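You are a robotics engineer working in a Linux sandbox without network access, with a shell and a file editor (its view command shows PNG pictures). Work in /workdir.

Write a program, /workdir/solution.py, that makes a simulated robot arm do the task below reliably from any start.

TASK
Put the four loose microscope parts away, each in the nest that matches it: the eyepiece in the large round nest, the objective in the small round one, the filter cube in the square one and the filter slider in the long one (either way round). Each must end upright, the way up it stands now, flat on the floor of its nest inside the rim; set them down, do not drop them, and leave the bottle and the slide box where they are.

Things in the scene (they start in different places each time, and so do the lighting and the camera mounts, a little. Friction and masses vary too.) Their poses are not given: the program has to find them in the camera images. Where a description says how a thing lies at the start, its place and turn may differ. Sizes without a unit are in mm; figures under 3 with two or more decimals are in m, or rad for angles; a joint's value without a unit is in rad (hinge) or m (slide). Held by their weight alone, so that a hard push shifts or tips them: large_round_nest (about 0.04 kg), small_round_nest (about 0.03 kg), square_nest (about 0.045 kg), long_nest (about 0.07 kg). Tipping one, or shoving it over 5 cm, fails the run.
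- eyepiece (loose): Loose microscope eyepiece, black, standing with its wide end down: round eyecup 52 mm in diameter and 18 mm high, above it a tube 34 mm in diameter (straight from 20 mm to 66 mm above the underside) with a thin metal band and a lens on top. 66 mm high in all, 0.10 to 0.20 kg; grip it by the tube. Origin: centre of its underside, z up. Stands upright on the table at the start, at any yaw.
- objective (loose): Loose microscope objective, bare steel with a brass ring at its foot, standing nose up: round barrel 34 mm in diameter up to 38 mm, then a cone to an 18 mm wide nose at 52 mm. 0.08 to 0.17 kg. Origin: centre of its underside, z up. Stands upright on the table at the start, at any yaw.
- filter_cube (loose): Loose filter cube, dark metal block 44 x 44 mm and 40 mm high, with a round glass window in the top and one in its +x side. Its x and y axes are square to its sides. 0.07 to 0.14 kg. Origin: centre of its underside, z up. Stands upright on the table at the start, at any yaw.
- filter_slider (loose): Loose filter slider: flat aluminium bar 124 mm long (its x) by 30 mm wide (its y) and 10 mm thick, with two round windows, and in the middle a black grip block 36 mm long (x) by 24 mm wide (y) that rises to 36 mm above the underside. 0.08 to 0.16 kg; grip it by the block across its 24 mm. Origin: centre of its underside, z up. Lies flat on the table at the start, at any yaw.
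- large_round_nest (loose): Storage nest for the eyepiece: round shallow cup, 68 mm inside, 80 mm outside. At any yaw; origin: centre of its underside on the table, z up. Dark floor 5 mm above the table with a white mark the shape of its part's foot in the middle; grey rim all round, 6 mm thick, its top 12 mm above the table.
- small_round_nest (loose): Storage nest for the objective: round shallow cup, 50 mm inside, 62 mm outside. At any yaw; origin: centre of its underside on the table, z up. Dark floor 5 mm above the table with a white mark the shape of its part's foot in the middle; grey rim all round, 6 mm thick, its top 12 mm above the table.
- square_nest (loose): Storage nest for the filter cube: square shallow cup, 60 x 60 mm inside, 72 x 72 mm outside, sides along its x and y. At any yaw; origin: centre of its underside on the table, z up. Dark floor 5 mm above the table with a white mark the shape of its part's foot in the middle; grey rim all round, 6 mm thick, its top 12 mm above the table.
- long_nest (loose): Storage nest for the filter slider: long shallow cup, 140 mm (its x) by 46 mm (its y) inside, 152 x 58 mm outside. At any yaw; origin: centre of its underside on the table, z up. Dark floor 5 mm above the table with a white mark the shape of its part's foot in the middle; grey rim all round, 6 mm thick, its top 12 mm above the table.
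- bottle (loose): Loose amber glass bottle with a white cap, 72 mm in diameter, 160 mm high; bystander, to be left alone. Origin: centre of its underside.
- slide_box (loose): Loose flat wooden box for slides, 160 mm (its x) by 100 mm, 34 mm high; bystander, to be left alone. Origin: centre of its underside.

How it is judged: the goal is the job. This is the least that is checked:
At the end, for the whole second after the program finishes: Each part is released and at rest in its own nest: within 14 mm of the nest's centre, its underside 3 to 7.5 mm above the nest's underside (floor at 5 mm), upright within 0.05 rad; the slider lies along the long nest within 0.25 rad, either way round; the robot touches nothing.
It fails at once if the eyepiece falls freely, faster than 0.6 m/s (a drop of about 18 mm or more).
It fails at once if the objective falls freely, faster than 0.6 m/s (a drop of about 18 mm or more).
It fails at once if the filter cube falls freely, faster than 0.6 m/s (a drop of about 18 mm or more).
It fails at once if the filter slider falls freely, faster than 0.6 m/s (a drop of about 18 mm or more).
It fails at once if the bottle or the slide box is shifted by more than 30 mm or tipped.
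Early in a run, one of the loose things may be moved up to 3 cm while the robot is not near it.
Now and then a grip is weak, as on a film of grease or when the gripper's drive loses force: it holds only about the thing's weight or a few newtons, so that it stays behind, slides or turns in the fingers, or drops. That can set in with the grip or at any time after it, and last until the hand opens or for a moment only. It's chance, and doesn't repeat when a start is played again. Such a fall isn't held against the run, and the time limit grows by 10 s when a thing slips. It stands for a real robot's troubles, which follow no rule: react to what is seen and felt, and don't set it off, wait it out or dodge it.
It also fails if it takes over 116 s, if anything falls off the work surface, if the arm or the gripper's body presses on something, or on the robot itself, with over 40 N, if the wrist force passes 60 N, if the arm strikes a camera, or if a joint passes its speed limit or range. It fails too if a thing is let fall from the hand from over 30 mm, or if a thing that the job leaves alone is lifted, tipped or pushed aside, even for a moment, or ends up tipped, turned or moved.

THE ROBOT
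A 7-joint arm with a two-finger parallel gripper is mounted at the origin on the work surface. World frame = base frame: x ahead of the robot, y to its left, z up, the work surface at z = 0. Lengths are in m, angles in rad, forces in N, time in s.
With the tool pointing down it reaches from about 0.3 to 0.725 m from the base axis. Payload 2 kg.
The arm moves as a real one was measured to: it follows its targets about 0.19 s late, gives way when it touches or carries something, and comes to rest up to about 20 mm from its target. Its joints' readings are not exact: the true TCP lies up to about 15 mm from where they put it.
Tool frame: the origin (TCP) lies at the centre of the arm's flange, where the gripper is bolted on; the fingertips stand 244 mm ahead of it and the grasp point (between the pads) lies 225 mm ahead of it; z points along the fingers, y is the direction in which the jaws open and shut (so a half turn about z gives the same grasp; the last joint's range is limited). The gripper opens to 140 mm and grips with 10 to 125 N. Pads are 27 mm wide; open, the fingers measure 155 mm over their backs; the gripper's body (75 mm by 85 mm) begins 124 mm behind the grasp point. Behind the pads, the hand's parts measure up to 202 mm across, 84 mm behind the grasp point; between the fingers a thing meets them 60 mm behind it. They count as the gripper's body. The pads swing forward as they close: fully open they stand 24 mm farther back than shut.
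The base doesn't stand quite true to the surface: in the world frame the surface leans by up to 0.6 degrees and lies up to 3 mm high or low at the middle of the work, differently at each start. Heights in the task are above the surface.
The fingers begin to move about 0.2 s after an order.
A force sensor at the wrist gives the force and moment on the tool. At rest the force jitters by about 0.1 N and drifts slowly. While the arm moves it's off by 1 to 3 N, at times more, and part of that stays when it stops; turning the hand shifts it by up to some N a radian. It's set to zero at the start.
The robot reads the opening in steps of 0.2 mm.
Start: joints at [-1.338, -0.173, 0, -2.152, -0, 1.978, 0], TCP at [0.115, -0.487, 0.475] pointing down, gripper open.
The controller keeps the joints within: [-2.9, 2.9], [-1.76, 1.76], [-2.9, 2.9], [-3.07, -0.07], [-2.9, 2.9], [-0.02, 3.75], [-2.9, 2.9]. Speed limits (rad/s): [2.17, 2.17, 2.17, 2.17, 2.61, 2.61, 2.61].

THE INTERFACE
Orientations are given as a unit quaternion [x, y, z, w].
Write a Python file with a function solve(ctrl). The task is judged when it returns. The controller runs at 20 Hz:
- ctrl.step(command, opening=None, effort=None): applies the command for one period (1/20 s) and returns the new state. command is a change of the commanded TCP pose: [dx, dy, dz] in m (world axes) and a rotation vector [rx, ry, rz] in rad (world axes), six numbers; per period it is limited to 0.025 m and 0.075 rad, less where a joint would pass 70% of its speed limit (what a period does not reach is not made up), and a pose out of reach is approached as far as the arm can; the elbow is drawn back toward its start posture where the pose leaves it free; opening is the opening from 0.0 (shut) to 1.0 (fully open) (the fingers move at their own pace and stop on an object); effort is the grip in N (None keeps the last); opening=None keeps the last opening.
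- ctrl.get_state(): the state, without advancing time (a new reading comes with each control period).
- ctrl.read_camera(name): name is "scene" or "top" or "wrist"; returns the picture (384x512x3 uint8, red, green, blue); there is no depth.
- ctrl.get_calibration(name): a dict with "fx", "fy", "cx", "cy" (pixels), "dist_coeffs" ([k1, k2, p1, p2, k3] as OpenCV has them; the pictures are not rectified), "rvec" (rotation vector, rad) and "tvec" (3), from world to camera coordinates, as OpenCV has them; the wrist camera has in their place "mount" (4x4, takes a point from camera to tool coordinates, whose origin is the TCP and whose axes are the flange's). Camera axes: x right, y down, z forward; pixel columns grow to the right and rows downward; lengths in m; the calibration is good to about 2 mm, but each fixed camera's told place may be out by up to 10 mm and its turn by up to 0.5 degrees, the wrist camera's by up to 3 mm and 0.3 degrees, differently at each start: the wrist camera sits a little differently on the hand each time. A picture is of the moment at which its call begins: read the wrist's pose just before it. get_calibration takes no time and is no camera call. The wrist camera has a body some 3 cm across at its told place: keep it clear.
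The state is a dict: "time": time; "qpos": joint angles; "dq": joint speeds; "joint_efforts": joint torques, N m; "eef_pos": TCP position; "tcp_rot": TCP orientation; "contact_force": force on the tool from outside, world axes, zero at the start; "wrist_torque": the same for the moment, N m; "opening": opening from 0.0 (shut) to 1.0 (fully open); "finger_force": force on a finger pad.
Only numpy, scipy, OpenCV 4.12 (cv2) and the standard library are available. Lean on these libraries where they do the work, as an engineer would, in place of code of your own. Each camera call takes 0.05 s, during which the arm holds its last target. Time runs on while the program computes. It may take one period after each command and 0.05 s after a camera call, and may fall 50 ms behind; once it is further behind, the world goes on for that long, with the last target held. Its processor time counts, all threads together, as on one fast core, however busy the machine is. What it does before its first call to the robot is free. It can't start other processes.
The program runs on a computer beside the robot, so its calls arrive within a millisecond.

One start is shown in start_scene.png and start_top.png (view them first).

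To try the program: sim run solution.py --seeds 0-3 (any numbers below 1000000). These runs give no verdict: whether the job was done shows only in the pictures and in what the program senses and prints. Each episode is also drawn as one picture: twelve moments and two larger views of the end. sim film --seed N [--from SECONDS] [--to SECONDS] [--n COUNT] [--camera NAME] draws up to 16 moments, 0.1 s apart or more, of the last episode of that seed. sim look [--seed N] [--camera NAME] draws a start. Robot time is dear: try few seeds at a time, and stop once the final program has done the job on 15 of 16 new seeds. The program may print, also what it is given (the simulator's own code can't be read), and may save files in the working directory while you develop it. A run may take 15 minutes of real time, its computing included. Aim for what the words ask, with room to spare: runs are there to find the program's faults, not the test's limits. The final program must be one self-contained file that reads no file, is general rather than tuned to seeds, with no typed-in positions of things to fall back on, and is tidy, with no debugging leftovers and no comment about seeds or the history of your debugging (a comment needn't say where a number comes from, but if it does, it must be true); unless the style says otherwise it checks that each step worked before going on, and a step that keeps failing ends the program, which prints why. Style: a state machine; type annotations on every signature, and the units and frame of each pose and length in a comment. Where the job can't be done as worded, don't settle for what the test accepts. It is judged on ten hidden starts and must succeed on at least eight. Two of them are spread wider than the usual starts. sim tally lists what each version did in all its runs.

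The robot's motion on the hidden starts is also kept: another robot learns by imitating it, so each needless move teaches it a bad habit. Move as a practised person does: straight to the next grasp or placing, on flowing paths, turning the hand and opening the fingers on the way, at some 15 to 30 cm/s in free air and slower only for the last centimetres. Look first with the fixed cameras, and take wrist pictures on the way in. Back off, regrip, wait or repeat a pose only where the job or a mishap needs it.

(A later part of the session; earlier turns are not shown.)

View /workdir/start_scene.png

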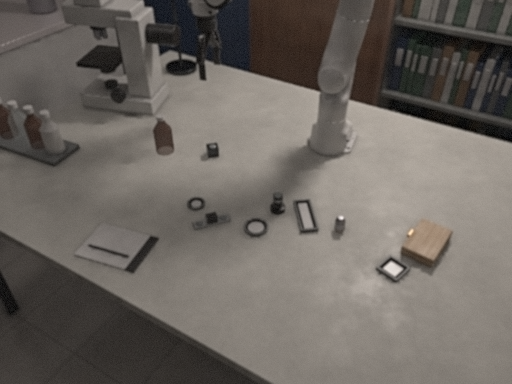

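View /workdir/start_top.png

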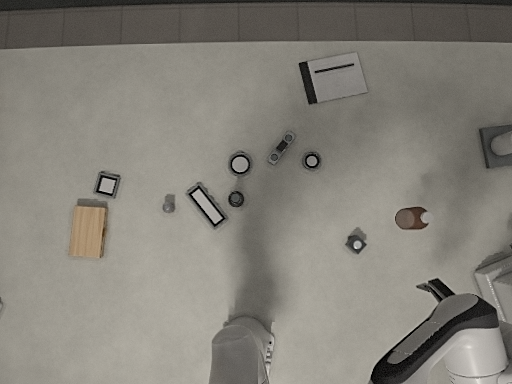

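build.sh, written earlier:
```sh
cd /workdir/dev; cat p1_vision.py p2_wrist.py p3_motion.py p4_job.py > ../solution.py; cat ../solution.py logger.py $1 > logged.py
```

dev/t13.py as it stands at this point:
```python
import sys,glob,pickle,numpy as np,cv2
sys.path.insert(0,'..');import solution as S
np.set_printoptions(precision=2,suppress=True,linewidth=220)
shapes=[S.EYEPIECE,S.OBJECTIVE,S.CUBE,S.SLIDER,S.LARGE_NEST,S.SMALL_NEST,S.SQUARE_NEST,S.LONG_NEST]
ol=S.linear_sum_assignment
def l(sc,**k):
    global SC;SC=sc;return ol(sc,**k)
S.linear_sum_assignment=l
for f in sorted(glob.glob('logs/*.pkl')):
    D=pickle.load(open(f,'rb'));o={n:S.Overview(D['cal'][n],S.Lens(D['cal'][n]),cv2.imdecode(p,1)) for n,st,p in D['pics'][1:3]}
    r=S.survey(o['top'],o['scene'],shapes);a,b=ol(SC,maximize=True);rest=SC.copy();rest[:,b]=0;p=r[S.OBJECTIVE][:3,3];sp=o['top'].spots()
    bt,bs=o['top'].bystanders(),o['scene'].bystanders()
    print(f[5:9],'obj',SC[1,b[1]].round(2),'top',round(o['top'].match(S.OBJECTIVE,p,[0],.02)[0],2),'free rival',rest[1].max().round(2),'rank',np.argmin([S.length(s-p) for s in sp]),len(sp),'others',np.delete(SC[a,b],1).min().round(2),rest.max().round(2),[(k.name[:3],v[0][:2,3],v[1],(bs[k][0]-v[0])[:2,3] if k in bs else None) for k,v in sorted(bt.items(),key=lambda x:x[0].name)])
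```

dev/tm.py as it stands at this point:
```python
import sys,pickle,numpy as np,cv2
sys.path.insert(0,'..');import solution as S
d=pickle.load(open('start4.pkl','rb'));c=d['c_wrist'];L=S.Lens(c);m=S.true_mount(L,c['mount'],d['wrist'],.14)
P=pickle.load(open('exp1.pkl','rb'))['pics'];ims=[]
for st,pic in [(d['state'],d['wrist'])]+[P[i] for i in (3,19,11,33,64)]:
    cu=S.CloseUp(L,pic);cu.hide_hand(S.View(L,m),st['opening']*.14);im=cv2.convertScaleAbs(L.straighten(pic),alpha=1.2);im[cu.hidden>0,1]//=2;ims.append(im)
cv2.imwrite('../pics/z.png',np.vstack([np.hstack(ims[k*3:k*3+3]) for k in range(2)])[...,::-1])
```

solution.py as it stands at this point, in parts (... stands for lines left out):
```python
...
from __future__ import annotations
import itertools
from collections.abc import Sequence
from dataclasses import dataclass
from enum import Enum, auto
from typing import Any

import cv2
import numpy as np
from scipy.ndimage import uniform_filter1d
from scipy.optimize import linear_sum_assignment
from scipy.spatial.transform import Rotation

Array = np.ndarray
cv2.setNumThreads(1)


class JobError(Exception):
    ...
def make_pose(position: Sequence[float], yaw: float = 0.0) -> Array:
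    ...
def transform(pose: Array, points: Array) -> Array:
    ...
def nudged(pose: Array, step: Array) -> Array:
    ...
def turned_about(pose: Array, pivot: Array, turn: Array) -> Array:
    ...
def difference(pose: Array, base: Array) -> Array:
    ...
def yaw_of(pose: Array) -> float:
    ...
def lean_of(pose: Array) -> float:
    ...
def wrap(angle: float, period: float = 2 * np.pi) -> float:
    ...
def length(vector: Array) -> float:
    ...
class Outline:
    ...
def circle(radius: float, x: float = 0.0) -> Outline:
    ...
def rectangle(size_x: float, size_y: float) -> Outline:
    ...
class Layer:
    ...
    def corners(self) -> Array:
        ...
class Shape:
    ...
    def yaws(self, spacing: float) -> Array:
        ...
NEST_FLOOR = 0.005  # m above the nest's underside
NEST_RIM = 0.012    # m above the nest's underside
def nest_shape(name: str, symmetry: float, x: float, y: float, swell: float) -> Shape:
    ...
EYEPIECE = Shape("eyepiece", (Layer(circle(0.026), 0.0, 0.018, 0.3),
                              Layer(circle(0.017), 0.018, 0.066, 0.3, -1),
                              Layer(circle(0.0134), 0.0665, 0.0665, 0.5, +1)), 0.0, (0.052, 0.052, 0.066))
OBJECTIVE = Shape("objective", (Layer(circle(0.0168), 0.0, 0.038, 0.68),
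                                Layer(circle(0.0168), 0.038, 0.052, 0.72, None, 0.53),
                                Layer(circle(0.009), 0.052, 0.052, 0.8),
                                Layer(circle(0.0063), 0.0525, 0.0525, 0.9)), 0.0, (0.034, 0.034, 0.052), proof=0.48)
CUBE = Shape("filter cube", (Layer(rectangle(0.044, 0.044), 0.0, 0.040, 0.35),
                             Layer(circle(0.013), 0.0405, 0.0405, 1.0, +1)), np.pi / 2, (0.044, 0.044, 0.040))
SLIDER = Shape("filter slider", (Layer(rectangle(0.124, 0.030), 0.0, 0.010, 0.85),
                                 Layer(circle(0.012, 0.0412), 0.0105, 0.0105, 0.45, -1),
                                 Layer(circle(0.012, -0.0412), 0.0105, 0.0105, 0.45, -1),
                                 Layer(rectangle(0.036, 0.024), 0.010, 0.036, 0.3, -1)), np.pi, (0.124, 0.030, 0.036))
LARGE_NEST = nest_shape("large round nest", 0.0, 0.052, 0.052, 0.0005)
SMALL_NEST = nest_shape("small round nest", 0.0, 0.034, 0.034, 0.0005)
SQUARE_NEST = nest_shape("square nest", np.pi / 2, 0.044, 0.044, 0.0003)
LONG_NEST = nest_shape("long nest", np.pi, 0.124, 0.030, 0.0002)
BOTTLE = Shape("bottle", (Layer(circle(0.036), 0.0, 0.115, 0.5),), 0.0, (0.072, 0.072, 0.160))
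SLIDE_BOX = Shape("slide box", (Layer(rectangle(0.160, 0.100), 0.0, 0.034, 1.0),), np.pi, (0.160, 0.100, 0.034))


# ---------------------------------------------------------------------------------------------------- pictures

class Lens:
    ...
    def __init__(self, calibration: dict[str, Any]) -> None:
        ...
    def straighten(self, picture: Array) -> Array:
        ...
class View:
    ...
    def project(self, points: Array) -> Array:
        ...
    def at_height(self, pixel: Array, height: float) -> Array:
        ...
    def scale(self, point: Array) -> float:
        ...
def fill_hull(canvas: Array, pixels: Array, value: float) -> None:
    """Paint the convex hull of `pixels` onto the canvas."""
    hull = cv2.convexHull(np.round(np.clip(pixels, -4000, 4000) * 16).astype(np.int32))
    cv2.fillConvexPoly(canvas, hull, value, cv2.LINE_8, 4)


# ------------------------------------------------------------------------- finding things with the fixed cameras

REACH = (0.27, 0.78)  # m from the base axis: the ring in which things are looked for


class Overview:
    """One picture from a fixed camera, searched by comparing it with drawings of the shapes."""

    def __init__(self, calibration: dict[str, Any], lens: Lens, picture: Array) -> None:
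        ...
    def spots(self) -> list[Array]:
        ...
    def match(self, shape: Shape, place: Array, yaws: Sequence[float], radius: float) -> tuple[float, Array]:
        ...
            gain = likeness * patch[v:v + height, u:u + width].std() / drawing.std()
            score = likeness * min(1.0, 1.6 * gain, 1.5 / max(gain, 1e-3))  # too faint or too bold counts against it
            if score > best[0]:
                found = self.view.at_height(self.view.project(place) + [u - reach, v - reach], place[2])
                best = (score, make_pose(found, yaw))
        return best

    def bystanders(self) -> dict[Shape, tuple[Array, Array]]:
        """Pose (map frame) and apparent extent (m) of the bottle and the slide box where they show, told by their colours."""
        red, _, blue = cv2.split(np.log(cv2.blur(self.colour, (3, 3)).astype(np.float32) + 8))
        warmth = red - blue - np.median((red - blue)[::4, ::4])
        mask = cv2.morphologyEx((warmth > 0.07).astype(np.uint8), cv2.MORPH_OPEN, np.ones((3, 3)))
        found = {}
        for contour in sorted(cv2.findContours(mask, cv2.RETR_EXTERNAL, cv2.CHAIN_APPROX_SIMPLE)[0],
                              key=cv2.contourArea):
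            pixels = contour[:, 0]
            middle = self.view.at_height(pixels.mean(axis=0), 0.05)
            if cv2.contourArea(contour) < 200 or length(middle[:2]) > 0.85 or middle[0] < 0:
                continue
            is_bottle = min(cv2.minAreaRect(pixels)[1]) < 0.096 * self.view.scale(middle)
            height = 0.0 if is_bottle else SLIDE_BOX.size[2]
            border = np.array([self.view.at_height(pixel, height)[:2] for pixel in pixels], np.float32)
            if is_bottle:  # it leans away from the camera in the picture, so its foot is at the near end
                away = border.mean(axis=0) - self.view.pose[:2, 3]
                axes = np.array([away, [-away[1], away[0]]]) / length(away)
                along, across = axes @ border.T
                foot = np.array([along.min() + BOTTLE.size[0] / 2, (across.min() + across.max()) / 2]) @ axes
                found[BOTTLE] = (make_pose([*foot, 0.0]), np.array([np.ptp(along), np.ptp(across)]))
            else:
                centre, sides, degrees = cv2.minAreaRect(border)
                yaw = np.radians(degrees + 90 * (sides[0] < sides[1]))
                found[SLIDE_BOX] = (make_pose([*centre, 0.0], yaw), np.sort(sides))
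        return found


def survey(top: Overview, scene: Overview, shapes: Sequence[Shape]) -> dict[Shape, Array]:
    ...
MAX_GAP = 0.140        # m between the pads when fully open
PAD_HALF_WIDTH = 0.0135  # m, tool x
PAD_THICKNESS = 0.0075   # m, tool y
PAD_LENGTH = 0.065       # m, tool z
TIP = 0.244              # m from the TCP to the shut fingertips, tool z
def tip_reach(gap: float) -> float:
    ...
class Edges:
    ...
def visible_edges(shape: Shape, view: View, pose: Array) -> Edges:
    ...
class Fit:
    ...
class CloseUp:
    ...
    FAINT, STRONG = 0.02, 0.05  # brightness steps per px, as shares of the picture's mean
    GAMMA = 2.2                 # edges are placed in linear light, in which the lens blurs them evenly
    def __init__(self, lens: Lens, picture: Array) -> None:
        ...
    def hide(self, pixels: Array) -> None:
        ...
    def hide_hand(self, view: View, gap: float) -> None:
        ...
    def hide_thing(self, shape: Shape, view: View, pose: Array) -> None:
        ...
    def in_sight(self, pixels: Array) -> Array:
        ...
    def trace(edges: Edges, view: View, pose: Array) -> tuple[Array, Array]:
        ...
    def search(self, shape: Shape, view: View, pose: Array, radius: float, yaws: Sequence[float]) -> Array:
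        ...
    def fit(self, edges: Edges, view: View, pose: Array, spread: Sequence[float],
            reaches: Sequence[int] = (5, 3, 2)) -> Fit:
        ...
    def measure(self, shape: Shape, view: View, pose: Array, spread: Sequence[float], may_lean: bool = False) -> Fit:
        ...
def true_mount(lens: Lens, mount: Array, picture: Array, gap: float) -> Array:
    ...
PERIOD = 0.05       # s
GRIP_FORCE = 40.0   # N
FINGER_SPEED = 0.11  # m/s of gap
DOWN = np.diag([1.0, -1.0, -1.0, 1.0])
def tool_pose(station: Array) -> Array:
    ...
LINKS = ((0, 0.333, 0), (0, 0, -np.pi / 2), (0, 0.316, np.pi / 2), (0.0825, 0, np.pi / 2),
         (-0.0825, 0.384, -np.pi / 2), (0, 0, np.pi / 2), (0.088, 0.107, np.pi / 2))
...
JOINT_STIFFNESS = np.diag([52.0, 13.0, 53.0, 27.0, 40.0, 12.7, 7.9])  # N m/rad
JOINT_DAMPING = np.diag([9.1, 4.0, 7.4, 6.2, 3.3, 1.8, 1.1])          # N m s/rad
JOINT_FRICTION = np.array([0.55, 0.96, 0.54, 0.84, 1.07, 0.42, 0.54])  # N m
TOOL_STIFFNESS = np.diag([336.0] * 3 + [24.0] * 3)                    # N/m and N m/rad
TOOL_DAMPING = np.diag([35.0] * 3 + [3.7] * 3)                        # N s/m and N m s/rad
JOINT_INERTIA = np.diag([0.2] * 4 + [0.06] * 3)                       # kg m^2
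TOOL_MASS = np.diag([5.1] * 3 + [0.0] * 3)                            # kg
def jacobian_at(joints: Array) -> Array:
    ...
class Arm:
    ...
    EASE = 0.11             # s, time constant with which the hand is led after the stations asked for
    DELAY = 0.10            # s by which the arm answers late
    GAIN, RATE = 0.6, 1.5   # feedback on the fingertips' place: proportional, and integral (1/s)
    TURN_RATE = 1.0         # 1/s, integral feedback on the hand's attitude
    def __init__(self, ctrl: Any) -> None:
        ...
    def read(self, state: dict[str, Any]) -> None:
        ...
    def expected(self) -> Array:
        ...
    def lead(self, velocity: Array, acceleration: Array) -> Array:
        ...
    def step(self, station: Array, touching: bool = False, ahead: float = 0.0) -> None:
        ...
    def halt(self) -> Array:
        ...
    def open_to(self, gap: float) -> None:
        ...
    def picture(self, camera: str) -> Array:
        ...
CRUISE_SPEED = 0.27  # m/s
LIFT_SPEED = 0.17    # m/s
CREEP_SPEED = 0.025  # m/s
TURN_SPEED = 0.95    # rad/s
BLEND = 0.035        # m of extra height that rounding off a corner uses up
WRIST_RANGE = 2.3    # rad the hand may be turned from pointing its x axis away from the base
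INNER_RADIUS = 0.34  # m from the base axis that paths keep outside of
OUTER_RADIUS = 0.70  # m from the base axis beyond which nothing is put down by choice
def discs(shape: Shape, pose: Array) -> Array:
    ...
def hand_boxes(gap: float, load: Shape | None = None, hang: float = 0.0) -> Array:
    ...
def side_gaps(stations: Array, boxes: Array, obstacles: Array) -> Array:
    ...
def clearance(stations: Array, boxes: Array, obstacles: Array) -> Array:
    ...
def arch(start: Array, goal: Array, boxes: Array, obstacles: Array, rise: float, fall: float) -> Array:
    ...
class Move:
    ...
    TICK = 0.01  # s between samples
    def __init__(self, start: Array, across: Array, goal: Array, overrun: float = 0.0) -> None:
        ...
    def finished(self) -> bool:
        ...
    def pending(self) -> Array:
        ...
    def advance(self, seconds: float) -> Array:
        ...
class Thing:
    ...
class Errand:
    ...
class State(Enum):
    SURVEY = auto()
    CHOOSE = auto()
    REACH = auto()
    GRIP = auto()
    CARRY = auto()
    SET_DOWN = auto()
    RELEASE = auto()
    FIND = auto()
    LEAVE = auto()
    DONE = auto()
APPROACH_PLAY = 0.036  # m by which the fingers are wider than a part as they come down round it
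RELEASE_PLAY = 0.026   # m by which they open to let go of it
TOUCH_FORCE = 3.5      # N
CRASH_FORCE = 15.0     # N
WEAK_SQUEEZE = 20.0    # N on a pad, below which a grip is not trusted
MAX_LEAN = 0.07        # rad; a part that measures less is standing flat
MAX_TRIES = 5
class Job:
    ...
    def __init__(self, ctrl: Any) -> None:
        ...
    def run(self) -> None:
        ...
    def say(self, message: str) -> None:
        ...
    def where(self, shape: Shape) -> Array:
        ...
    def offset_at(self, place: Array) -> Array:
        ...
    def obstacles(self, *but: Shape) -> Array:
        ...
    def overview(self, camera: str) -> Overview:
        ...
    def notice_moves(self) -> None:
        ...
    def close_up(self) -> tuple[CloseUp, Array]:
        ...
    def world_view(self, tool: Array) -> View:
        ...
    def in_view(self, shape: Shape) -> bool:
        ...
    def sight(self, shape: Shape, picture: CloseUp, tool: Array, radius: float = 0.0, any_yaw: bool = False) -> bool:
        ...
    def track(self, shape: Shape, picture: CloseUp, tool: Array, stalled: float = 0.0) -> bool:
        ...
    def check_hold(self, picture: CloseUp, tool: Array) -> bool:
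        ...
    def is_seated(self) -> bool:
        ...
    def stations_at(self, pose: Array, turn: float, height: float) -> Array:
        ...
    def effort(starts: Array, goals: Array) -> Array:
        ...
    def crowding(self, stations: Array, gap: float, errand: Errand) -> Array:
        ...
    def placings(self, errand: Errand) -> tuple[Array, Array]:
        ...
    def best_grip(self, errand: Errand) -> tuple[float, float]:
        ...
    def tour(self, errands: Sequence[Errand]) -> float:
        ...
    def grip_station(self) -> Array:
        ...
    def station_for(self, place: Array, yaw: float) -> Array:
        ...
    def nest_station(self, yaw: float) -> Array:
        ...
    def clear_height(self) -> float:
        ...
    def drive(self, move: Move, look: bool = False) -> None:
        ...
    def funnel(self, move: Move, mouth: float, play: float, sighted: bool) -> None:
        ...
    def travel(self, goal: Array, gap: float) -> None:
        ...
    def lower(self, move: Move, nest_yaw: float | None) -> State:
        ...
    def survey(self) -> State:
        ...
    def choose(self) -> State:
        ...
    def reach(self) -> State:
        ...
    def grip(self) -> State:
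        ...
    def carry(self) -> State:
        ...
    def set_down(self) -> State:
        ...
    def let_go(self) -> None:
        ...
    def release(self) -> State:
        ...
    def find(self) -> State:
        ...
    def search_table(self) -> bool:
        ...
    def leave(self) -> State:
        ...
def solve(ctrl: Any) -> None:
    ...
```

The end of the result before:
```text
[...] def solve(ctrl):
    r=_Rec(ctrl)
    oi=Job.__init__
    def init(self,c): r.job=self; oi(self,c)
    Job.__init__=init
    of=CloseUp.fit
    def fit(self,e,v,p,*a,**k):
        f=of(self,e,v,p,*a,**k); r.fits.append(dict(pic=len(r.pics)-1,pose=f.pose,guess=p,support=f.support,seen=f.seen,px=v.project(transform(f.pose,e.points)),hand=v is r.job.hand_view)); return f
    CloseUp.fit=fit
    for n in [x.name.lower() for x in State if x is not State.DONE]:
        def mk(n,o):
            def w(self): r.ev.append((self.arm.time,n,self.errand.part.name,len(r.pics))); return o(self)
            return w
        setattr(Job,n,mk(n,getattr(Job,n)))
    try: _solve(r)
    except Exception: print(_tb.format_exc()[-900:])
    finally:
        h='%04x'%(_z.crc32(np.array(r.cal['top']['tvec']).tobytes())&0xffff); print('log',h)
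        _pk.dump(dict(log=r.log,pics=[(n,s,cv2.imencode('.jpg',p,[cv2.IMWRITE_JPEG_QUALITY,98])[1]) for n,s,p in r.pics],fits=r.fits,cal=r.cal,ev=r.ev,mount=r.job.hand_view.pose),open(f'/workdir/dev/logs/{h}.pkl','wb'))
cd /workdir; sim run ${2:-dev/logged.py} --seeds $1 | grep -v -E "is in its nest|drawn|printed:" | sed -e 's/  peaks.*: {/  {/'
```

```bash
cd /workdir/dev && sed -n 262,346p p4_job.py; cat ed.py; python3 t13.py
```

```text
    def nest_station(self, yaw: float) -> Array:
        """The station, near `yaw` (rad), at which the held part stands in the middle of its nest."""
        nest, turn = self.where(self.errand.nest), self.errand.grip_turn
        if turn:
            yaw += wrap(yaw_of(nest) - yaw - yaw_of(DOWN @ self.in_hand), turn)
        return self.station_for(nest[:3, 3] + [0, 0, NEST_FLOOR], yaw)

    def clear_height(self) -> float:
        """Height (m, world frame) at which the open fingers may leave sideways."""
        if self.beside is None:
            return float(self.arm.target[2])
        return max(self.arm.target[2], self.where(self.beside)[2, 3] + self.beside.size[2] + BLEND)

    # ---- moving

    def drive(self, move: Move, look: bool = False) -> None:
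        """Follow a move for one period, and a little further if a picture is about to hold the arm's target."""
        ahead = PERIOD / 2 if look else 0.0
        self.arm.step(move.advance(min(self.arm.time + PERIOD + ahead - move.driven_to, 2 * PERIOD)), ahead=ahead)
        move.driven_to = self.arm.time + ahead

    def funnel(self, move: Move, mouth: float, play: float, sighted: bool) -> None:
        """Ease the descent so that the hand passes height `mouth` (m, world frame) within `play` (m) of its line."""
        above = self.arm.target[2] - mouth
        if above < -0.004 or move.clock < move.arrives_at - 0.1:
            move.wanted_pace = 1.0
        elif sighted:
            miss = length((self.arm.error[:3] + move.pending[:3])[:2])
            move.wanted_pace = float(np.clip(2.0 - 1.5 * miss / (play + 0.4 * max(above, 0.0)), 0.0, 1.0))
        else:
            move.wanted_pace = float(np.clip(above / 0.02 - 1.0, 0.0, 1.0))

    def travel(self, goal: Array, gap: float) -> None:
        """Take the empty hand to a station above the things, opening it to `gap` (m) once it is clear of them."""
        start = self.arm.target
        across = arch(start, goal, hand_boxes(gap), self.obstacles(), self.clear_height(), goal[2])
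        move, self.beside = Move(start, across, across[-1]), None
        while not move.finished or self.arm.gap < gap - 0.005 and move.clock < move.times[-1] + 1.0:
            if move.clock > move.lifted_at:
                self.arm.wanted_gap = gap
            self.drive(move)

    def lower(self, move: Move, nest_yaw: float | None) -> State:
        """Carry the part along a move until it is felt to stand: in its nest if given the hand's yaw (rad) there."""
        arm, errand, rescuing = self.arm, self.errand, nest_yaw is None
        forces, feeble, stalled, sighted = [arm.force[2]], 0, 0.0, rescuing
        for tick in itertools.count():
            self.drive(move, look := tick % 3 == 2)
            if arm.gap < 0.4 * errand.width:
                self.say(f"the {errand.part.name} has left the fingers")
                return State.FIND
            above = arm.tips[2] - move.goal[2]
            landing = move.clock > move.arrives_at and above < 0.02
            push = arm.force[2] - np.median(forces[-12:])
            forces.append(arm.force[2])
            self.dbg = f'above {above*1000:.1f} push {push:.1f} stalled {stalled:.2f}'
            if landing and push > (TOUCH_FORCE if above < 0.005 else 2 * TOUCH_FORCE):
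                self.surface = None
                return State.RELEASE
            if move.finished and above < 0.004 - move.overrun:
                return State.RELEASE
            feeble = feeble + 1 if arm.squeeze < WEAK_SQUEEZE else 0
            committed = rescuing or landing or sighted and move.clock > move.arrives_at - 0.2  # no spot is nearer
            if feeble > 1 and not committed:
                self.say(f"the grip on the {errand.part.name} has weakened")
                return State.SET_DOWN
            if push > CRASH_FORCE:
                if rescuing:
                    return State.RELEASE
                self.say(f"the {errand.part.name} has struck something")
                return State.SET_DOWN
            if look:
                picture, tool = self.close_up()
                if not self.check_hold(picture, tool) and not committed:
                    self.say(f"the {errand.part.name} is slipping")
                    return State.SET_DOWN
                if not rescuing and above > 0.008:
                    if self.in_view(errand.nest) and self.track(errand.nest, picture, tool, stalled):
                        sighted = sighted or length((move.goal - arm.target)[:2]) < 0.15
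                    sighted = sighted and not self.things[errand.nest].refuted
                    move.goal, self.surface = self.nest_station(nest_yaw), self.where(errand.nest)[2, 3] + NEST_FLOOR
                    if not sighted and stalled > 0.2:  # the part hides its nest, so stand a little aside
                        move.goal[:2] += 0.035 * arm.pose[:2, 0]
            self.funnel(move, move.goal[2] + 0.012, 0.003 + 0.002 * stalled, sighted)
            stalled += PERIOD * (move.wanted_pace < 0.2 or move.finished)
def sub(fn,*pairs):
    s=open(fn).read()
    for a,b in pairs:
        assert s.count(a)==1,(fn,a,s.count(a)); s=s.replace(a,b)
    open(fn,'w').write(s)
def between(fn,a,b,new):
    s=open(fn).read(); i=s.index(a); j=s.index(b,i); open(fn,'w').write(s[:i]+new+s[j:])
097e obj 0.84 top 0.8 free rival 0.58 rank 14 15 others 0.88 0.61 [('bot', array([ 0.42, -0.55]), array([0.11, 0.08]), array([-0.  ,  0.02])), ('sli', array([0.34, 0.48]), array([0.13, 0.18]), array([0.01, 0.01]))]
0a6f obj 0.8 top 0.71 free rival 0.53 rank 13 18 others 0.86 0.62 [('bot', array([ 0.4 , -0.52]), array([0.1 , 0.08]), array([-0.03, -0.04])), ('sli', array([0.39, 0.5 ]), array([0.13, 0.17]), array([ 0., -0.]))]
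1763 obj 0.75 top 0.7 free rival 0.55 rank 12 19 others 0.78 0.65 [('bot', array([ 0.33, -0.47]), array([0.1 , 0.07]), array([-0.01,  0.01])), ('sli', array([0.35, 0.52]), array([0.13, 0.17]), array([0.01, 0.01]))]
1910 obj 0.84 top 0.81 free rival 0.57 rank 16 18 others 0.9 0.69 [('bot', array([ 0.37, -0.51]), array([0.11, 0.08]), array([ 0.02, -0.01])), ('sli', array([0.33, 0.49]), array([0.13, 0.18]), array([ 0.03, -0.  ]))]
1e85 obj 0.74 top 0.57 free rival 0.58 rank 14 19 others 0.67 0.59 [('bot', array([ 0.4 , -0.57]), array([0.1 , 0.07]), array([-0.01,  0.01])), ('sli', array([0.33, 0.51]), array([0.13, 0.17]), array([0.03, 0.01]))]
4bf7 obj 0.81 top 0.81 free rival 0.65 rank 14 17 others 0.87 0.7 [('bot', array([ 0.41, -0.53]), array([0.1 , 0.08]), array([ 0., -0.])), ('sli', array([0.4 , 0.52]), array([0.12, 0.17]), array([0.02, 0.  ]))]
4e53 obj 0.86 top 0.8 free rival 0.63 rank 12 17 others 0.87 0.63 [('bot', array([ 0.36, -0.53]), array([0.11, 0.08]), array([0.  , 0.01])), ('sli', array([0.33, 0.5 ]), array([0.12, 0.18]), array([0.03, 0.02]))]
5381 obj 0.66 top 0.68 free rival 0.54 rank 13 17 others 0.91 0.6 [('bot', array([ 0.34, -0.5 ]), array([0.1 , 0.08]), array([-0.02,  0.01])), ('sli', array([0.39, 0.47]), array([0.13, 0.18]), array([0.  , 0.02]))]
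53b4 obj 0.78 top 0.69 free rival 0.55 rank 11 18 others 0.85 0.6 [('bot', array([ 0.37, -0.53]), array([0.1 , 0.07]), array([-0., -0.])), ('sli', array([0.38, 0.54]), array([0.13, 0.17]), array([0.03, 0.01]))]
66eb obj 0.76 top 0.68 free rival 0.51 rank 13 21 others 0.85 0.71 [('bot', array([ 0.37, -0.48]), array([0.09, 0.08]), array([0.01, 0.03])), ('sli', array([0.34, 0.49]), array([0.13, 0.17]), array([0.03, 0.03]))]
6711 obj 0.9 top 0.88 free rival 0.63 rank 15 18 others 0.85 0.63 [('bot', array([ 0.4 , -0.55]), array([0.11, 0.08]), array([-0.04, -0.05])), ('sli', array([0.38, 0.48]), array([0.12, 0.17]), array([0., 0.]))]
6b1b obj 0.79 top 0.73 free rival 0.52 rank 15 17 others 0.82 0.64 [('bot', array([ 0.43, -0.51]), array([0.1 , 0.08]), array([-0.02, -0.  ])), ('sli', array([0.4, 0.5]), array([0.13, 0.17]), array([0.01, 0.  ]))]
6c22 obj 0.82 top 0.77 free rival 0.61 rank 11 18 others 0.85 0.71 [('bot', array([ 0.37, -0.55]), array([0.07, 0.07]), array([-0.02,  0.03])), ('sli', array([0.28, 0.61]), array([0.13, 0.18]), array([0.02, 0.  ]))]
7805 obj 0.77 top 0.7 free rival 0.57 rank 15 20 others 0.91 0.6 [('bot', array([ 0.41, -0.53]), array([0.1 , 0.07]), array([-0.05, -0.04])), ('sli', array([0.35, 0.51]), array([0.13, 0.18]), array([-0., -0.]))]
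86e6 obj 0.81 top 0.79 free rival 0.56 rank 13 19 others 0.9 0.62 [('bot', array([ 0.37, -0.57]), array([0.1 , 0.07]), array([0., 0.])), ('sli', array([0.3 , 0.53]), array([0.13, 0.17]), array([0.03, 0.01]))]
a4ec obj 0.81 top 0.75 free rival 0.63 rank 14 19 others 0.9 0.79 [('bot', array([ 0.34, -0.52]), array([0.1 , 0.08]), array([-0.  ,  0.01])), ('sli', array([0.38, 0.5 ]), array([0.13, 0.18]), array([0.02, 0.01]))]
ac5f obj 0.73 top 0.66 free rival 0.56 rank 12 16 others 0.86 0.75 [('bot', array([ 0.32, -0.51]), array([0.11, 0.08]), array([-0.  , -0.02])), ('sli', array([0.37, 0.46]), array([0.13, 0.17]), array([ 0.02, -0.  ]))]
d396 obj 0.78 top 0.75 free rival 0.67 rank 13 19 others 0.84 0.68 [('bot', array([ 0.33, -0.47]), array([0.1 , 0.07]), array([-0.  , -0.01])), ('sli', array([0.35, 0.5 ]), array([0.13, 0.17]), array([0.03, 0.  ]))]
d894 obj 0.81 top 0.77 free rival 0.59 rank 15 16 others 0.9 0.6 [('bot', array([ 0.38, -0.54]), array([0.1 , 0.07]), array([ 0.01, -0.01])), ('sli', array([0.31, 0.49]), array([0.13, 0.17]), array([ 0.03, -0.  ]))]
e19f obj 0.79 top 0.71 free rival 0.64 rank 14 19 others 0.9 0.77 [('bot', array([ 0.38, -0.57]), array([0.11, 0.08]), array([-0.  ,  0.01])), ('sli', array([0.3, 0.5]), array([0.13, 0.18]), array([0.03, 0.02]))]
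```

```bash
cd /workdir/dev && cat > t14.py <<'E'
import sys,glob,pickle,numpy as np,cv2
sys.path.insert(0,'..');import solution as S
np.set_printoptions(precision=3,suppress=True,linewidth=220)
T=[]
for f in sorted(glob.glob('logs/*.pkl')):
    D=pickle.load(open(f,'rb'));o={n:S.Overview(D['cal'][n],S.Lens(D['cal'][n]),cv2.imdecode(p,1)) for n,st,p in D['pics'][1:3]}
    t=o['top'];b=t.bystanders()[S.BOTTLE][0]
    sc,p=t.match(S.BOTTLE,b[:3,3],[0],0.045)
    print(f[5:9],round(sc,2),(p-b)[:2,3])
    c=t.view.project(b[:3,3]+[0,0,.06]);K=4
    im=cv2.resize(cv2.getRectSubPix(t.colour,(70,70),tuple(c))[...,::-1],None,fx=K,fy=K,interpolation=cv2.INTER_CUBIC)
    for q,col in((b,(0,0,255)),(p,(0,255,0))):
        px=(t.view.project(S.transform(q,S.BOTTLE.layers[0].corners()))-c+35)*K
        cv2.polylines(im,[cv2.convexHull(px.astype(np.int32))],True,col,1)
    cv2.putText(im,f[5:9],(2,14),0,.5,(255,0,0));T.append(im)
cv2.imwrite('../pics/z.png',np.vstack([np.hstack(T[i:i+5]) for i in range(0,20,5)]))
E
python3 t14.py
```

View /workdir/pics/z.png

```text
097e 0.81 [-0.    0.01]
0a6f 0.77 [0.    0.016]
1763 0.75 [0.   0.01]
1910 0.86 [0.    0.006]
1e85 0.83 [-0.     0.014]
4bf7 0.78 [-0.     0.016]
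4e53 0.72 [-0.     0.006]
5381 0.77 [-0.     0.009]
53b4 0.82 [-0.     0.013]
66eb 0.76 [0.    0.013]
6711 0.88 [-0.     0.006]
6b1b 0.78 [0.   0.01]
6c22 0.81 [-0.004  0.045]
7805 0.76 [-0.    0.02]
86e6 0.82 [-0.     0.013]
a4ec 0.79 [-0.     0.013]
ac5f 0.88 [0.003 0.006]
d396 0.77 [-0.     0.016]
d894 0.8 [-0.     0.013]
e19f 0.81 [-0.    0.01]
```

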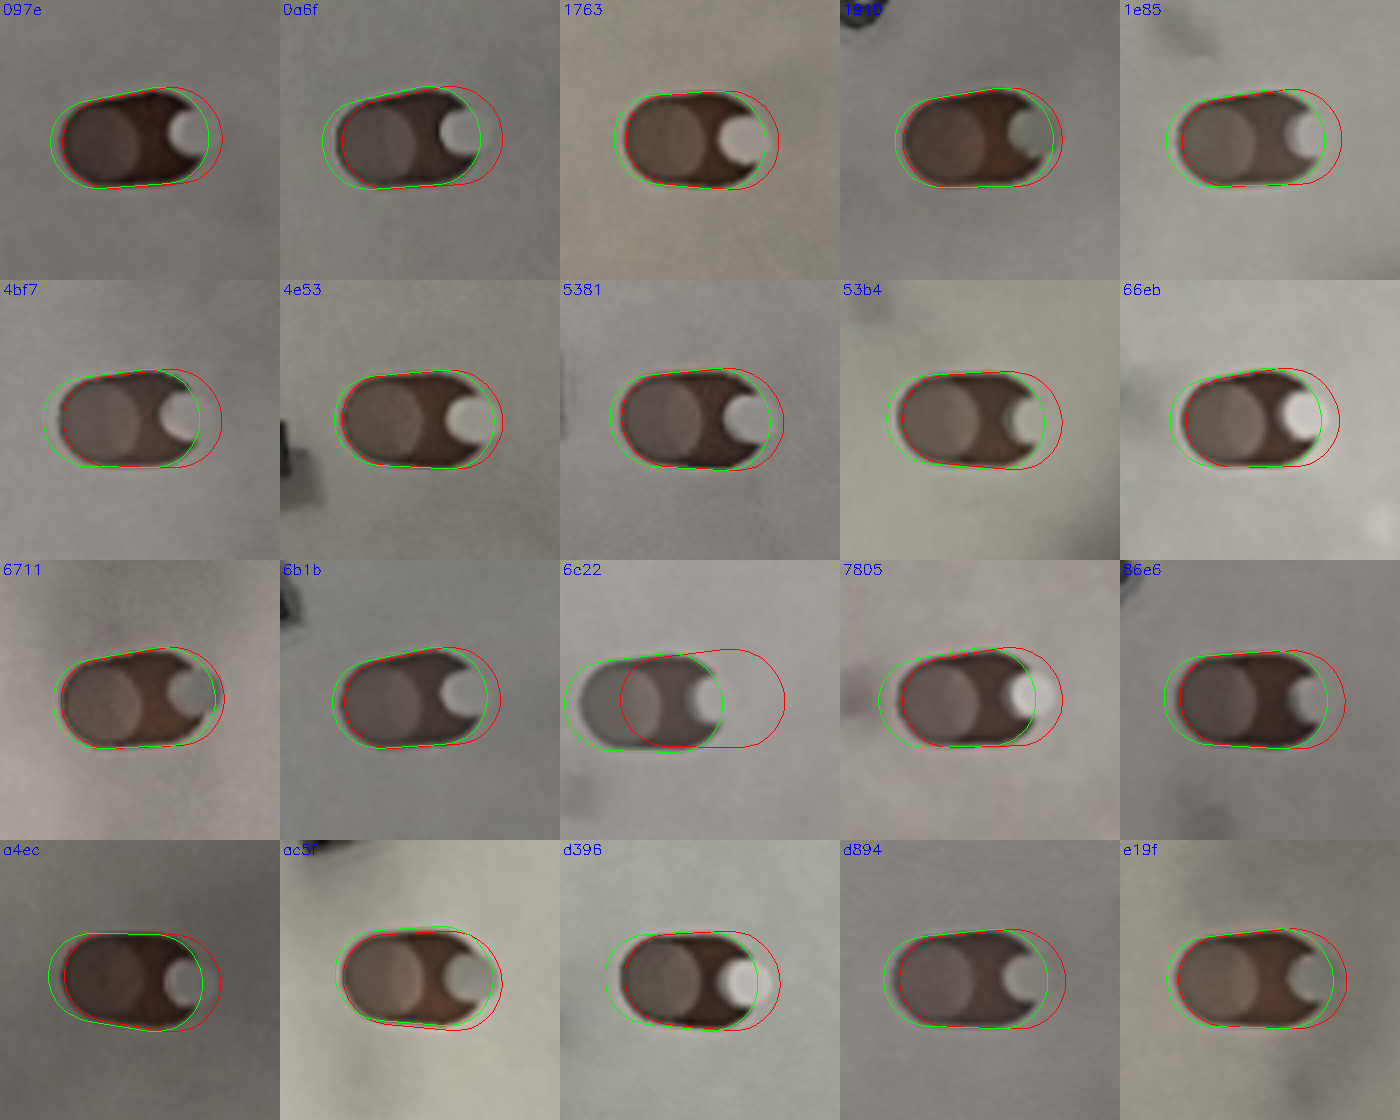

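```bash
cd /workdir/dev && cat > t15.py <<'E'
import sys,glob,pickle,numpy as np,cv2,itertools
sys.path.insert(0,'..');import solution as S
np.set_printoptions(precision=3,suppress=True,linewidth=220)
T=[];O=[]
for f in sorted(glob.glob('logs/*.pkl')):
    D=pickle.load(open(f,'rb'));o={n:S.Overview(D['cal'][n],S.Lens(D['cal'][n]),cv2.imdecode(p,1)) for n,st,p in D['pics'][1:3]}
    t=o['top'];bb=t.bystanders();O.append((o,bb));b=bb[S.SLIDE_BOX][0]
    c=t.view.project(b[:3,3]+[0,0,.03]);K=2
    im=cv2.resize(cv2.getRectSubPix(t.colour,(100,100),tuple(c))[...,::-1],None,fx=K,fy=K,interpolation=cv2.INTER_CUBIC)
    s=o['scene'];c=s.view.project(bb[S.BOTTLE][0][:3,3]+[0,0,.08])
    im2=cv2.resize(cv2.getRectSubPix(s.colour,(60,100),tuple(c))[...,::-1],None,fx=K,fy=K,interpolation=cv2.INTER_CUBIC)
    red,_,blue=cv2.split(np.log(cv2.blur(t.colour,(3,3)).astype(np.float32)+8));w=red-blue-np.median(red-blue)
    u,v=t.view.project(b[:3,3]+[0,0,.03]).astype(int)
    cv2.putText(im,f[5:9]+' %.2f'%np.median(w[v-10:v+10,u-10:u+10]),(2,14),0,.5,(255,0,0));T.append(np.hstack([im,im2]))
cv2.imwrite('../pics/z.png',np.vstack([np.hstack(T[i:i+5]) for i in range(0,20,5)]))
res=[]
for h,cap,r,cs in itertools.product((.08,.095,.11),(.125,.14),(.015,.019),(1.0,1.2)):
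    B=S.Shape('b',(S.Layer(S.circle(.036),0,h,.55),S.Layer(S.circle(.036),h,cap,.5,0,r/.036),S.Layer(S.circle(r),cap,.16,cs)),0,(.072,.072,.16))
    sc=np.array([[o[n].match(B,bb[S.BOTTLE][0][:3,3],[0],.06)[0] for n in('top','scene')] for o,bb in O])
    print(h,cap,r,cs,sc.mean(0),sc.min(0))
E
python3 t15.py
```

View /workdir/pics/z.png

```text
0.08 0.125 0.015 1.0 [0.94 0.92] [0.911 0.859]
0.08 0.125 0.015 1.2 [0.917 0.897] [0.838 0.792]
0.08 0.125 0.019 1.0 [0.907 0.909] [0.87  0.848]
0.08 0.125 0.019 1.2 [0.867 0.877] [0.785 0.767]
0.08 0.14 0.015 1.0 [0.95  0.934] [0.927 0.878]
0.08 0.14 0.015 1.2 [0.939 0.927] [0.873 0.836]
0.08 0.14 0.019 1.0 [0.944 0.924] [0.913 0.866]
0.08 0.14 0.019 1.2 [0.914 0.911] [0.836 0.813]
0.095 0.125 0.015 1.0 [0.931 0.911] [0.895 0.846]
0.095 0.125 0.015 1.2 [0.901 0.883] [0.817 0.775]
0.095 0.125 0.019 1.0 [0.893 0.898] [0.853 0.834]
0.095 0.125 0.019 1.2 [0.843 0.862] [0.756 0.75 ]
0.095 0.14 0.015 1.0 [0.955 0.926] [0.926 0.864]
0.095 0.14 0.015 1.2 [0.939 0.917] [0.864 0.82 ]
0.095 0.14 0.019 1.0 [0.937 0.914] [0.899 0.851]
0.095 0.14 0.019 1.2 [0.904 0.9  ] [0.823 0.796]
0.11 0.125 0.015 1.0 [0.893 0.882] [0.851 0.81 ]
0.11 0.125 0.015 1.2 [0.863 0.849] [0.771 0.739]
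0.11 0.125 0.019 1.0 [0.86  0.872] [0.813 0.8  ]
0.11 0.125 0.019 1.2 [0.81  0.833] [0.719 0.717]
0.11 0.14 0.015 1.0 [0.924 0.903] [0.886 0.834]
0.11 0.14 0.015 1.2 [0.908 0.891] [0.825 0.791]
0.11 0.14 0.019 1.0 [0.909 0.893] [0.866 0.825]
0.11 0.14 0.019 1.2 [0.875 0.878] [0.788 0.771]
```

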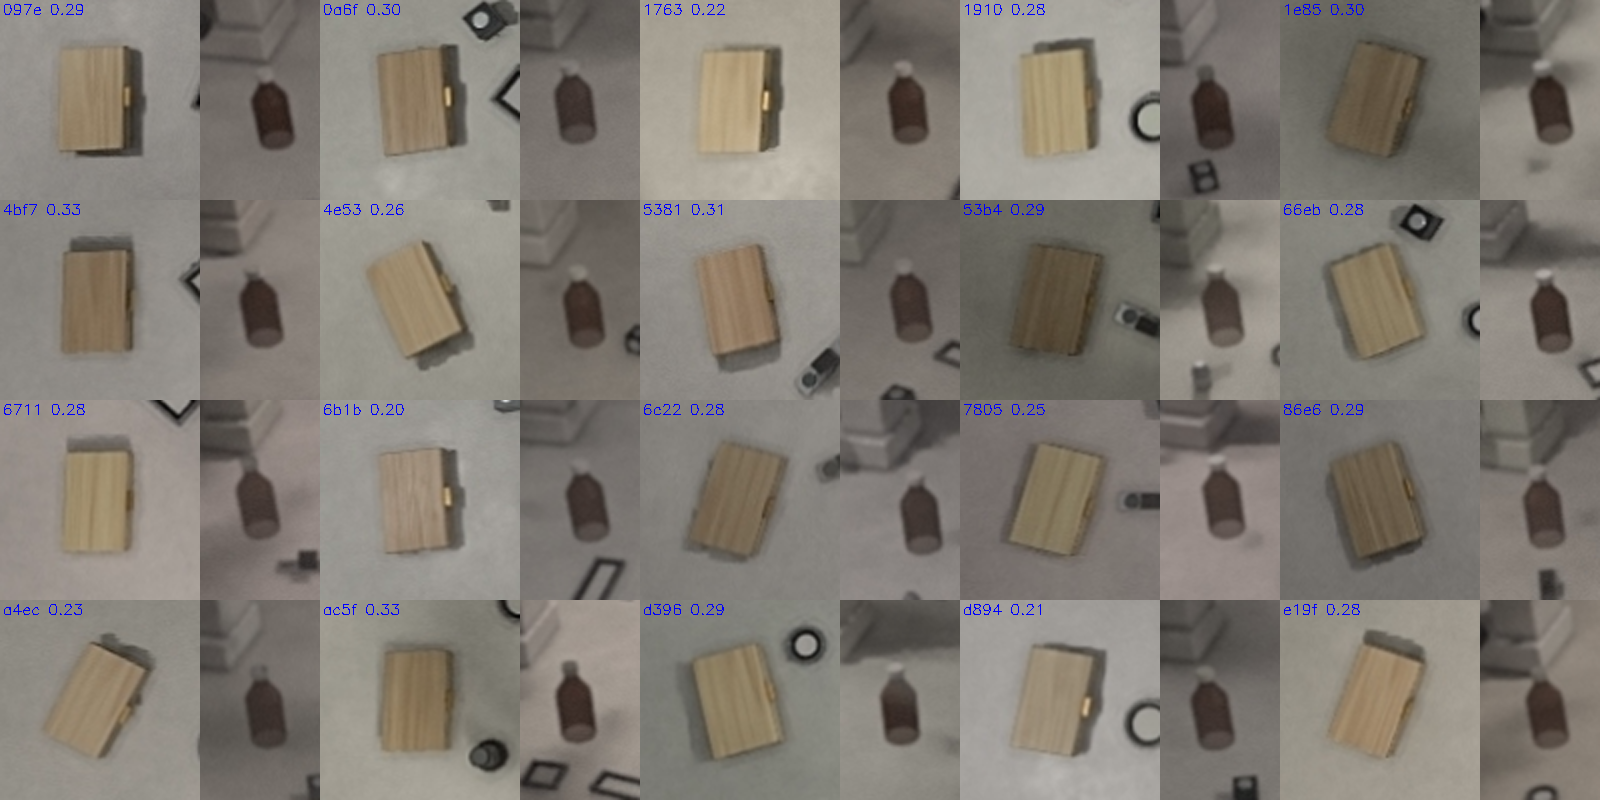

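```bash
cd /workdir/dev && cp ../solution.py old_solution.py && cat > e1.py <<'E'
from ed import *
f='p1_vision.py'
sub(f,('''BOTTLE = Shape("bottle", (Layer(circle(0.036), 0.0, 0.115, 0.5),), 0.0, (0.072, 0.072, 0.160))''',
'''BOTTLE = Shape("bottle", (Layer(circle(0.036), 0.0, 0.09, 0.55),
                          Layer(circle(0.036), 0.09, 0.14, 0.5, taper=0.42),
                          Layer(circle(0.015), 0.14, 0.16, 1.0)), 0.0, (0.072, 0.072, 0.160))'''),
("REACH = (0.27, 0.78)","REACH = (0.25, 0.85)"))
s=open(f).read()
s=s[:s.index('    def bystanders(self)')]+'''    def slide_box(self) -> Array | None:
        """Pose (map frame) of the slide box, told by the colour of its wood, if it shows whole."""
        red, _, blue = cv2.split(np.log(cv2.blur(self.colour, (3, 3)).astype(np.float32) + 8))
        warmth = red - blue - np.median((red - blue)[::4, ::4])
        mask = cv2.morphologyEx((warmth > 0.11).astype(np.uint8), cv2.MORPH_OPEN, np.ones((3, 3)))
        for contour in cv2.findContours(mask, cv2.RETR_EXTERNAL, cv2.CHAIN_APPROX_SIMPLE)[0]:
            if cv2.contourArea(contour) < 300:
                continue
            border = np.array([self.view.at_height(pixel, SLIDE_BOX.size[2])[:2] for pixel in contour[:, 0]])
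            centre, sides, degrees = cv2.minAreaRect(border.astype(np.float32))
            excess = np.sort(sides)[::-1] - SLIDE_BOX.size[:2]  # m; its walls and its clasp add to it
            if excess.min() > -0.005 and excess.max() < 0.06 and length(centre) < REACH[1]:
                return make_pose([*centre, 0.0], np.radians(degrees + 90 * (sides[0] < sides[1])))
        return None

    def covers(self, shape: Shape, pose: Array, place: Array) -> bool:
        """Whether the shape at `pose` is drawn over `place` (m) in this picture; both are in the map frame."""
        pixels = self.view.project(transform(pose, np.vstack([layer.corners() for layer in shape.layers])))
        hull = cv2.convexHull(pixels.astype(np.float32))
        return cv2.pointPolygonTest(hull, self.view.project(place).tolist(), True) > -0.008 * self.view.scale(place)


@dataclass
class Candidate:
    """A place where a shape may stand: its mean score in both fixed cameras, and its pose (map frame) in each."""
    score: float
    top_pose: Array
    scene_pose: Array


def candidates(top: Overview, scene: Overview, shape: Shape, spots: Sequence[Array]) -> list[Candidate]:
    """Where, near the spots (m, map frame), the top camera shows something like the shape."""
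    found = []
    for spot in spots:
        score, pose = top.match(shape, spot, shape.yaws(0.35), 0.02 + 0.25 * max(shape.size))
        if score < (0.3 if shape is OBJECTIVE else 0.5):
            continue
        if shape.symmetry:
            score, pose = top.match(shape, pose[:3, 3], yaw_of(pose) + np.linspace(-0.14, 0.14, 5), 0.006)
        scene_score, scene_pose = scene.match(shape, pose[:3, 3], [yaw_of(pose)], 0.035)
        if (score + scene_score) / 2 > 0.45:
            found.append(Candidate((score + scene_score) / 2, pose, scene_pose))
    return found


def survey(top: Overview, scene: Overview, shapes: Sequence[Shape]) -> dict[Shape, Array]:
    """Pose (map frame) of the slide box and of each shape that is found; the best matches claim their places first."""
    box = top.slide_box()
    box = scene.slide_box() if box is None else box
    poses = {} if box is None else {SLIDE_BOX: box}
    spots = [spot for spot in top.spots() if box is None or not top.covers(SLIDE_BOX, box, spot)][:30]
    options = [(shape, candidate) for shape in shapes for candidate in candidates(top, scene, shape, spots)]
    chosen: dict[Shape, Candidate] = {}
    for shape, candidate in sorted(options, key=lambda option: (option[0] is OBJECTIVE, -option[1].score)):
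        place = candidate.top_pose[:3, 3]
        if shape not in poses and not any(top.covers(other, pose, place) for other, pose in poses.items()):
            chosen[shape], poses[shape] = candidate, candidate.top_pose
    if OBJECTIVE in chosen:  # from above its steel blends with its shadow, so the side view gets half the say
        offset = np.median([(each.top_pose - each.scene_pose)[:3, 3] for each in chosen.values()], axis=0)
        poses[OBJECTIVE][:3, 3] = (poses[OBJECTIVE][:3, 3] + chosen[OBJECTIVE].scene_pose[:3, 3] + offset) / 2
    return poses

'''
s=s.replace("from scipy.optimize import linear_sum_assignment\n","")
open(f,'w').write(s)
E
python3 e1.py && sh build.sh && cat > t16.py <<'E'
import sys,glob,pickle,numpy as np,cv2,time
sys.path.insert(0,'..');import solution as S, old_solution as O
np.set_printoptions(precision=2,suppress=True,linewidth=220)
N='EYEPIECE OBJECTIVE CUBE SLIDER LARGE_NEST SMALL_NEST SQUARE_NEST LONG_NEST'.split()
for f in sorted(glob.glob('logs/*.pkl')):
    D=pickle.load(open(f,'rb'))
    o,oo=[{n:M.Overview(D['cal'][n],M.Lens(D['cal'][n]),cv2.imdecode(p,1)) for n,st,p in D['pics'][1:3]} for M in (S,O)]
    sh=[getattr(S,n) for n in N]+[S.BOTTLE];C={};oc=S.candidates
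    def c(t,s,shape,sp): C[shape]=oc(t,s,shape,sp);C['n']=len(sp);return C[shape]
    S.candidates=c;t=time.process_time();r=S.survey(o['top'],o['scene'],sh);t=time.process_time()-t;S.candidates=oc
    r0=O.survey(oo['top'],oo['scene'],[getattr(O,n) for n in N])
    d=max(S.length((r[getattr(S,n)]-r0[getattr(O,n)])[:3,3]) for n in N)
    true={s:max(c.score for c in C[s] if S.length((c.top_pose-r[s])[:3,3])<.02) for s in sh}
    free=[max([c.score for c in C[s] if not any(o['top'].covers(k,p,c.top_pose[:3,3]) for k,p in r.items())]+[0]) for s in sh]
    # greedy margin: a wrong (shape, place) must lose to the shape's true score or the place's true score
    m=min((max(true[s],true[k])-c.score,s.name,k.name) for s in sh if s is not S.OBJECTIVE for c in C[s] for k in sh if k is not s and o['top'].covers(k,r[k],c.top_pose[:3,3]))
    print(f[5:9],'t %.2f'%t,C['n'],'d %.0f'%(d*1e3),np.array(list(true.values())),np.array(free),'%.2f'%m[0],m[1:],(r[S.SLIDE_BOX]-oo['top'].bystanders()[O.SLIDE_BOX][0])[:2,3]*1e3,o['scene'].slide_box() is not None)
E
python3 t16.py
```

```text
097e t 0.42 15 d 1 [0.94 0.84 0.88 0.93 0.93 0.93 0.92 0.93 0.96] [0.   0.54 0.   0.74 0.   0.   0.   0.   0.46] 0.06 ('square nest', 'large round nest') [-0.02  0.22] True
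0a6f t 0.50 18 d 1 [0.93 0.8  0.86 0.94 0.93 0.94 0.92 0.92 0.94] [0.   0.54 0.   0.73 0.   0.   0.   0.   0.  ] 0.07 ('square nest', 'large round nest') [0.31 0.47] True
1763 t 0.52 21 d 1 [0.9  0.75 0.85 0.78 0.93 0.93 0.93 0.86 0.93] [0.47 0.54 0.53 0.74 0.   0.   0.   0.   0.  ] 0.10 ('square nest', 'large round nest') [1.23 0.32] True
1910 t 0.51 19 d 0 [0.93 0.84 0.91 0.9  0.91 0.91 0.92 0.9  0.95] [0.   0.54 0.   0.73 0.   0.   0.   0.   0.  ] 0.08 ('square nest', 'large round nest') [0.34 0.28] True
1e85 t 0.46 17 d 272 [0.89 0.74 0.9  0.74 0.96 0.93 0.94 0.95 0.93] [0.48 0.71 0.   0.67 0.   0.   0.   0.   0.  ] 0.06 ('filter cube', 'eyepiece') [0.04 0.67] True
4bf7 t 0.48 18 d 0 [0.92 0.81 0.9  0.94 0.87 0.9  0.9  0.94 0.95] [0.   0.59 0.   0.73 0.   0.   0.   0.   0.  ] 0.10 ('large round nest', 'square nest') [-0.21 -0.09] True
4e53 t 0.44 17 d 0 [0.93 0.86 0.87 0.89 0.93 0.94 0.94 0.95 0.94] [0.   0.54 0.   0.73 0.   0.   0.   0.   0.  ] 0.09 ('square nest', 'large round nest') [ 0.4  -0.81] True
5381 t 0.43 16 d 0 [0.91 0.66 0.91 0.93 0.93 0.95 0.95 0.92 0.95] [0.49 0.56 0.55 0.73 0.   0.47 0.   0.   0.  ] 0.09 ('square nest', 'large round nest') [-0.63 -0.27] True
53b4 t 0.45 17 d 0 [0.9  0.78 0.85 0.94 0.9  0.93 0.92 0.92 0.94] [0.   0.55 0.   0.7  0.   0.   0.   0.   0.  ] 0.11 ('large round nest', 'square nest') [-0.08  0.01] True
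66eb t 0.51 19 d 1 [0.92 0.76 0.92 0.87 0.89 0.93 0.85 0.93 0.93] [0.61 0.56 0.56 0.68 0.   0.   0.   0.   0.48] 0.10 ('large round nest', 'square nest') [0.3  0.39] True
6711 t 0.45 18 d 1 [0.95 0.9  0.85 0.91 0.93 0.93 0.93 0.9  0.9 ] [0.   0.62 0.   0.74 0.   0.   0.   0.   0.  ] 0.11 ('square nest', 'large round nest') [ 0.74 -0.02] True
6b1b t 0.51 19 d 0 [0.92 0.79 0.82 0.92 0.94 0.94 0.92 0.93 0.96] [0.   0.59 0.   0.74 0.   0.   0.   0.   0.  ] 0.07 ('square nest', 'large round nest') [-0.37 -0.53] True
6c22 t 0.47 19 d 0 [0.94 0.82 0.85 0.95 0.92 0.94 0.93 0.93 0.95] [0.   0.66 0.   0.73 0.   0.   0.   0.   0.  ] 0.06 ('square nest', 'large round nest') [-0.38  0.08] True
7805 t 0.53 20 d 0 [0.93 0.77 0.91 0.96 0.95 0.92 0.91 0.96 0.92] [0.5  0.57 0.   0.75 0.   0.   0.   0.   0.59] 0.07 ('square nest', 'large round nest') [0.58 0.21] True
86e6 t 0.44 16 d 0 [0.92 0.81 0.92 0.91 0.91 0.94 0.94 0.9  0.94] [0.  0.6 0.  0.  0.  0.  0.  0.  0. ] 0.14 ('square nest', 'large round nest') [-1.13 -0.3 ] True
a4ec t 0.46 19 d 1 [0.92 0.81 0.9  0.95 0.94 0.93 0.93 0.93 0.96] [0.   0.52 0.   0.74 0.   0.   0.   0.   0.  ] 0.09 ('square nest', 'large round nest') [-0.33 -0.85] True
ac5f t 0.48 18 d 0 [0.96 0.73 0.89 0.88 0.93 0.94 0.86 0.92 0.93] [0.71 0.6  0.63 0.73 0.   0.48 0.   0.   0.49] 0.08 ('square nest', 'large round nest') [-0.05  0.35] True
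d396 t 0.49 18 d 0 [0.94 0.78 0.84 0.94 0.93 0.95 0.95 0.94 0.94] [0.45 0.69 0.45 0.75 0.   0.   0.   0.   0.  ] 0.08 ('square nest', 'large round nest') [-0.37 -0.34] True
d894 t 0.45 18 d 0 [0.94 0.81 0.94 0.9  0.91 0.91 0.94 0.92 0.94] [0.   0.6  0.   0.73 0.   0.   0.   0.   0.  ] 0.09 ('square nest', 'large round nest') [ 0.5  -0.88] True
e19f t 0.53 20 d 0 [0.91 0.79 0.92 0.93 0.9  0.91 0.91 0.93 0.91] [0.   0.54 0.   0.74 0.   0.   0.   0.   0.  ] 0.10 ('square nest', 'large round nest') [ 0.43 -0.14] True
```

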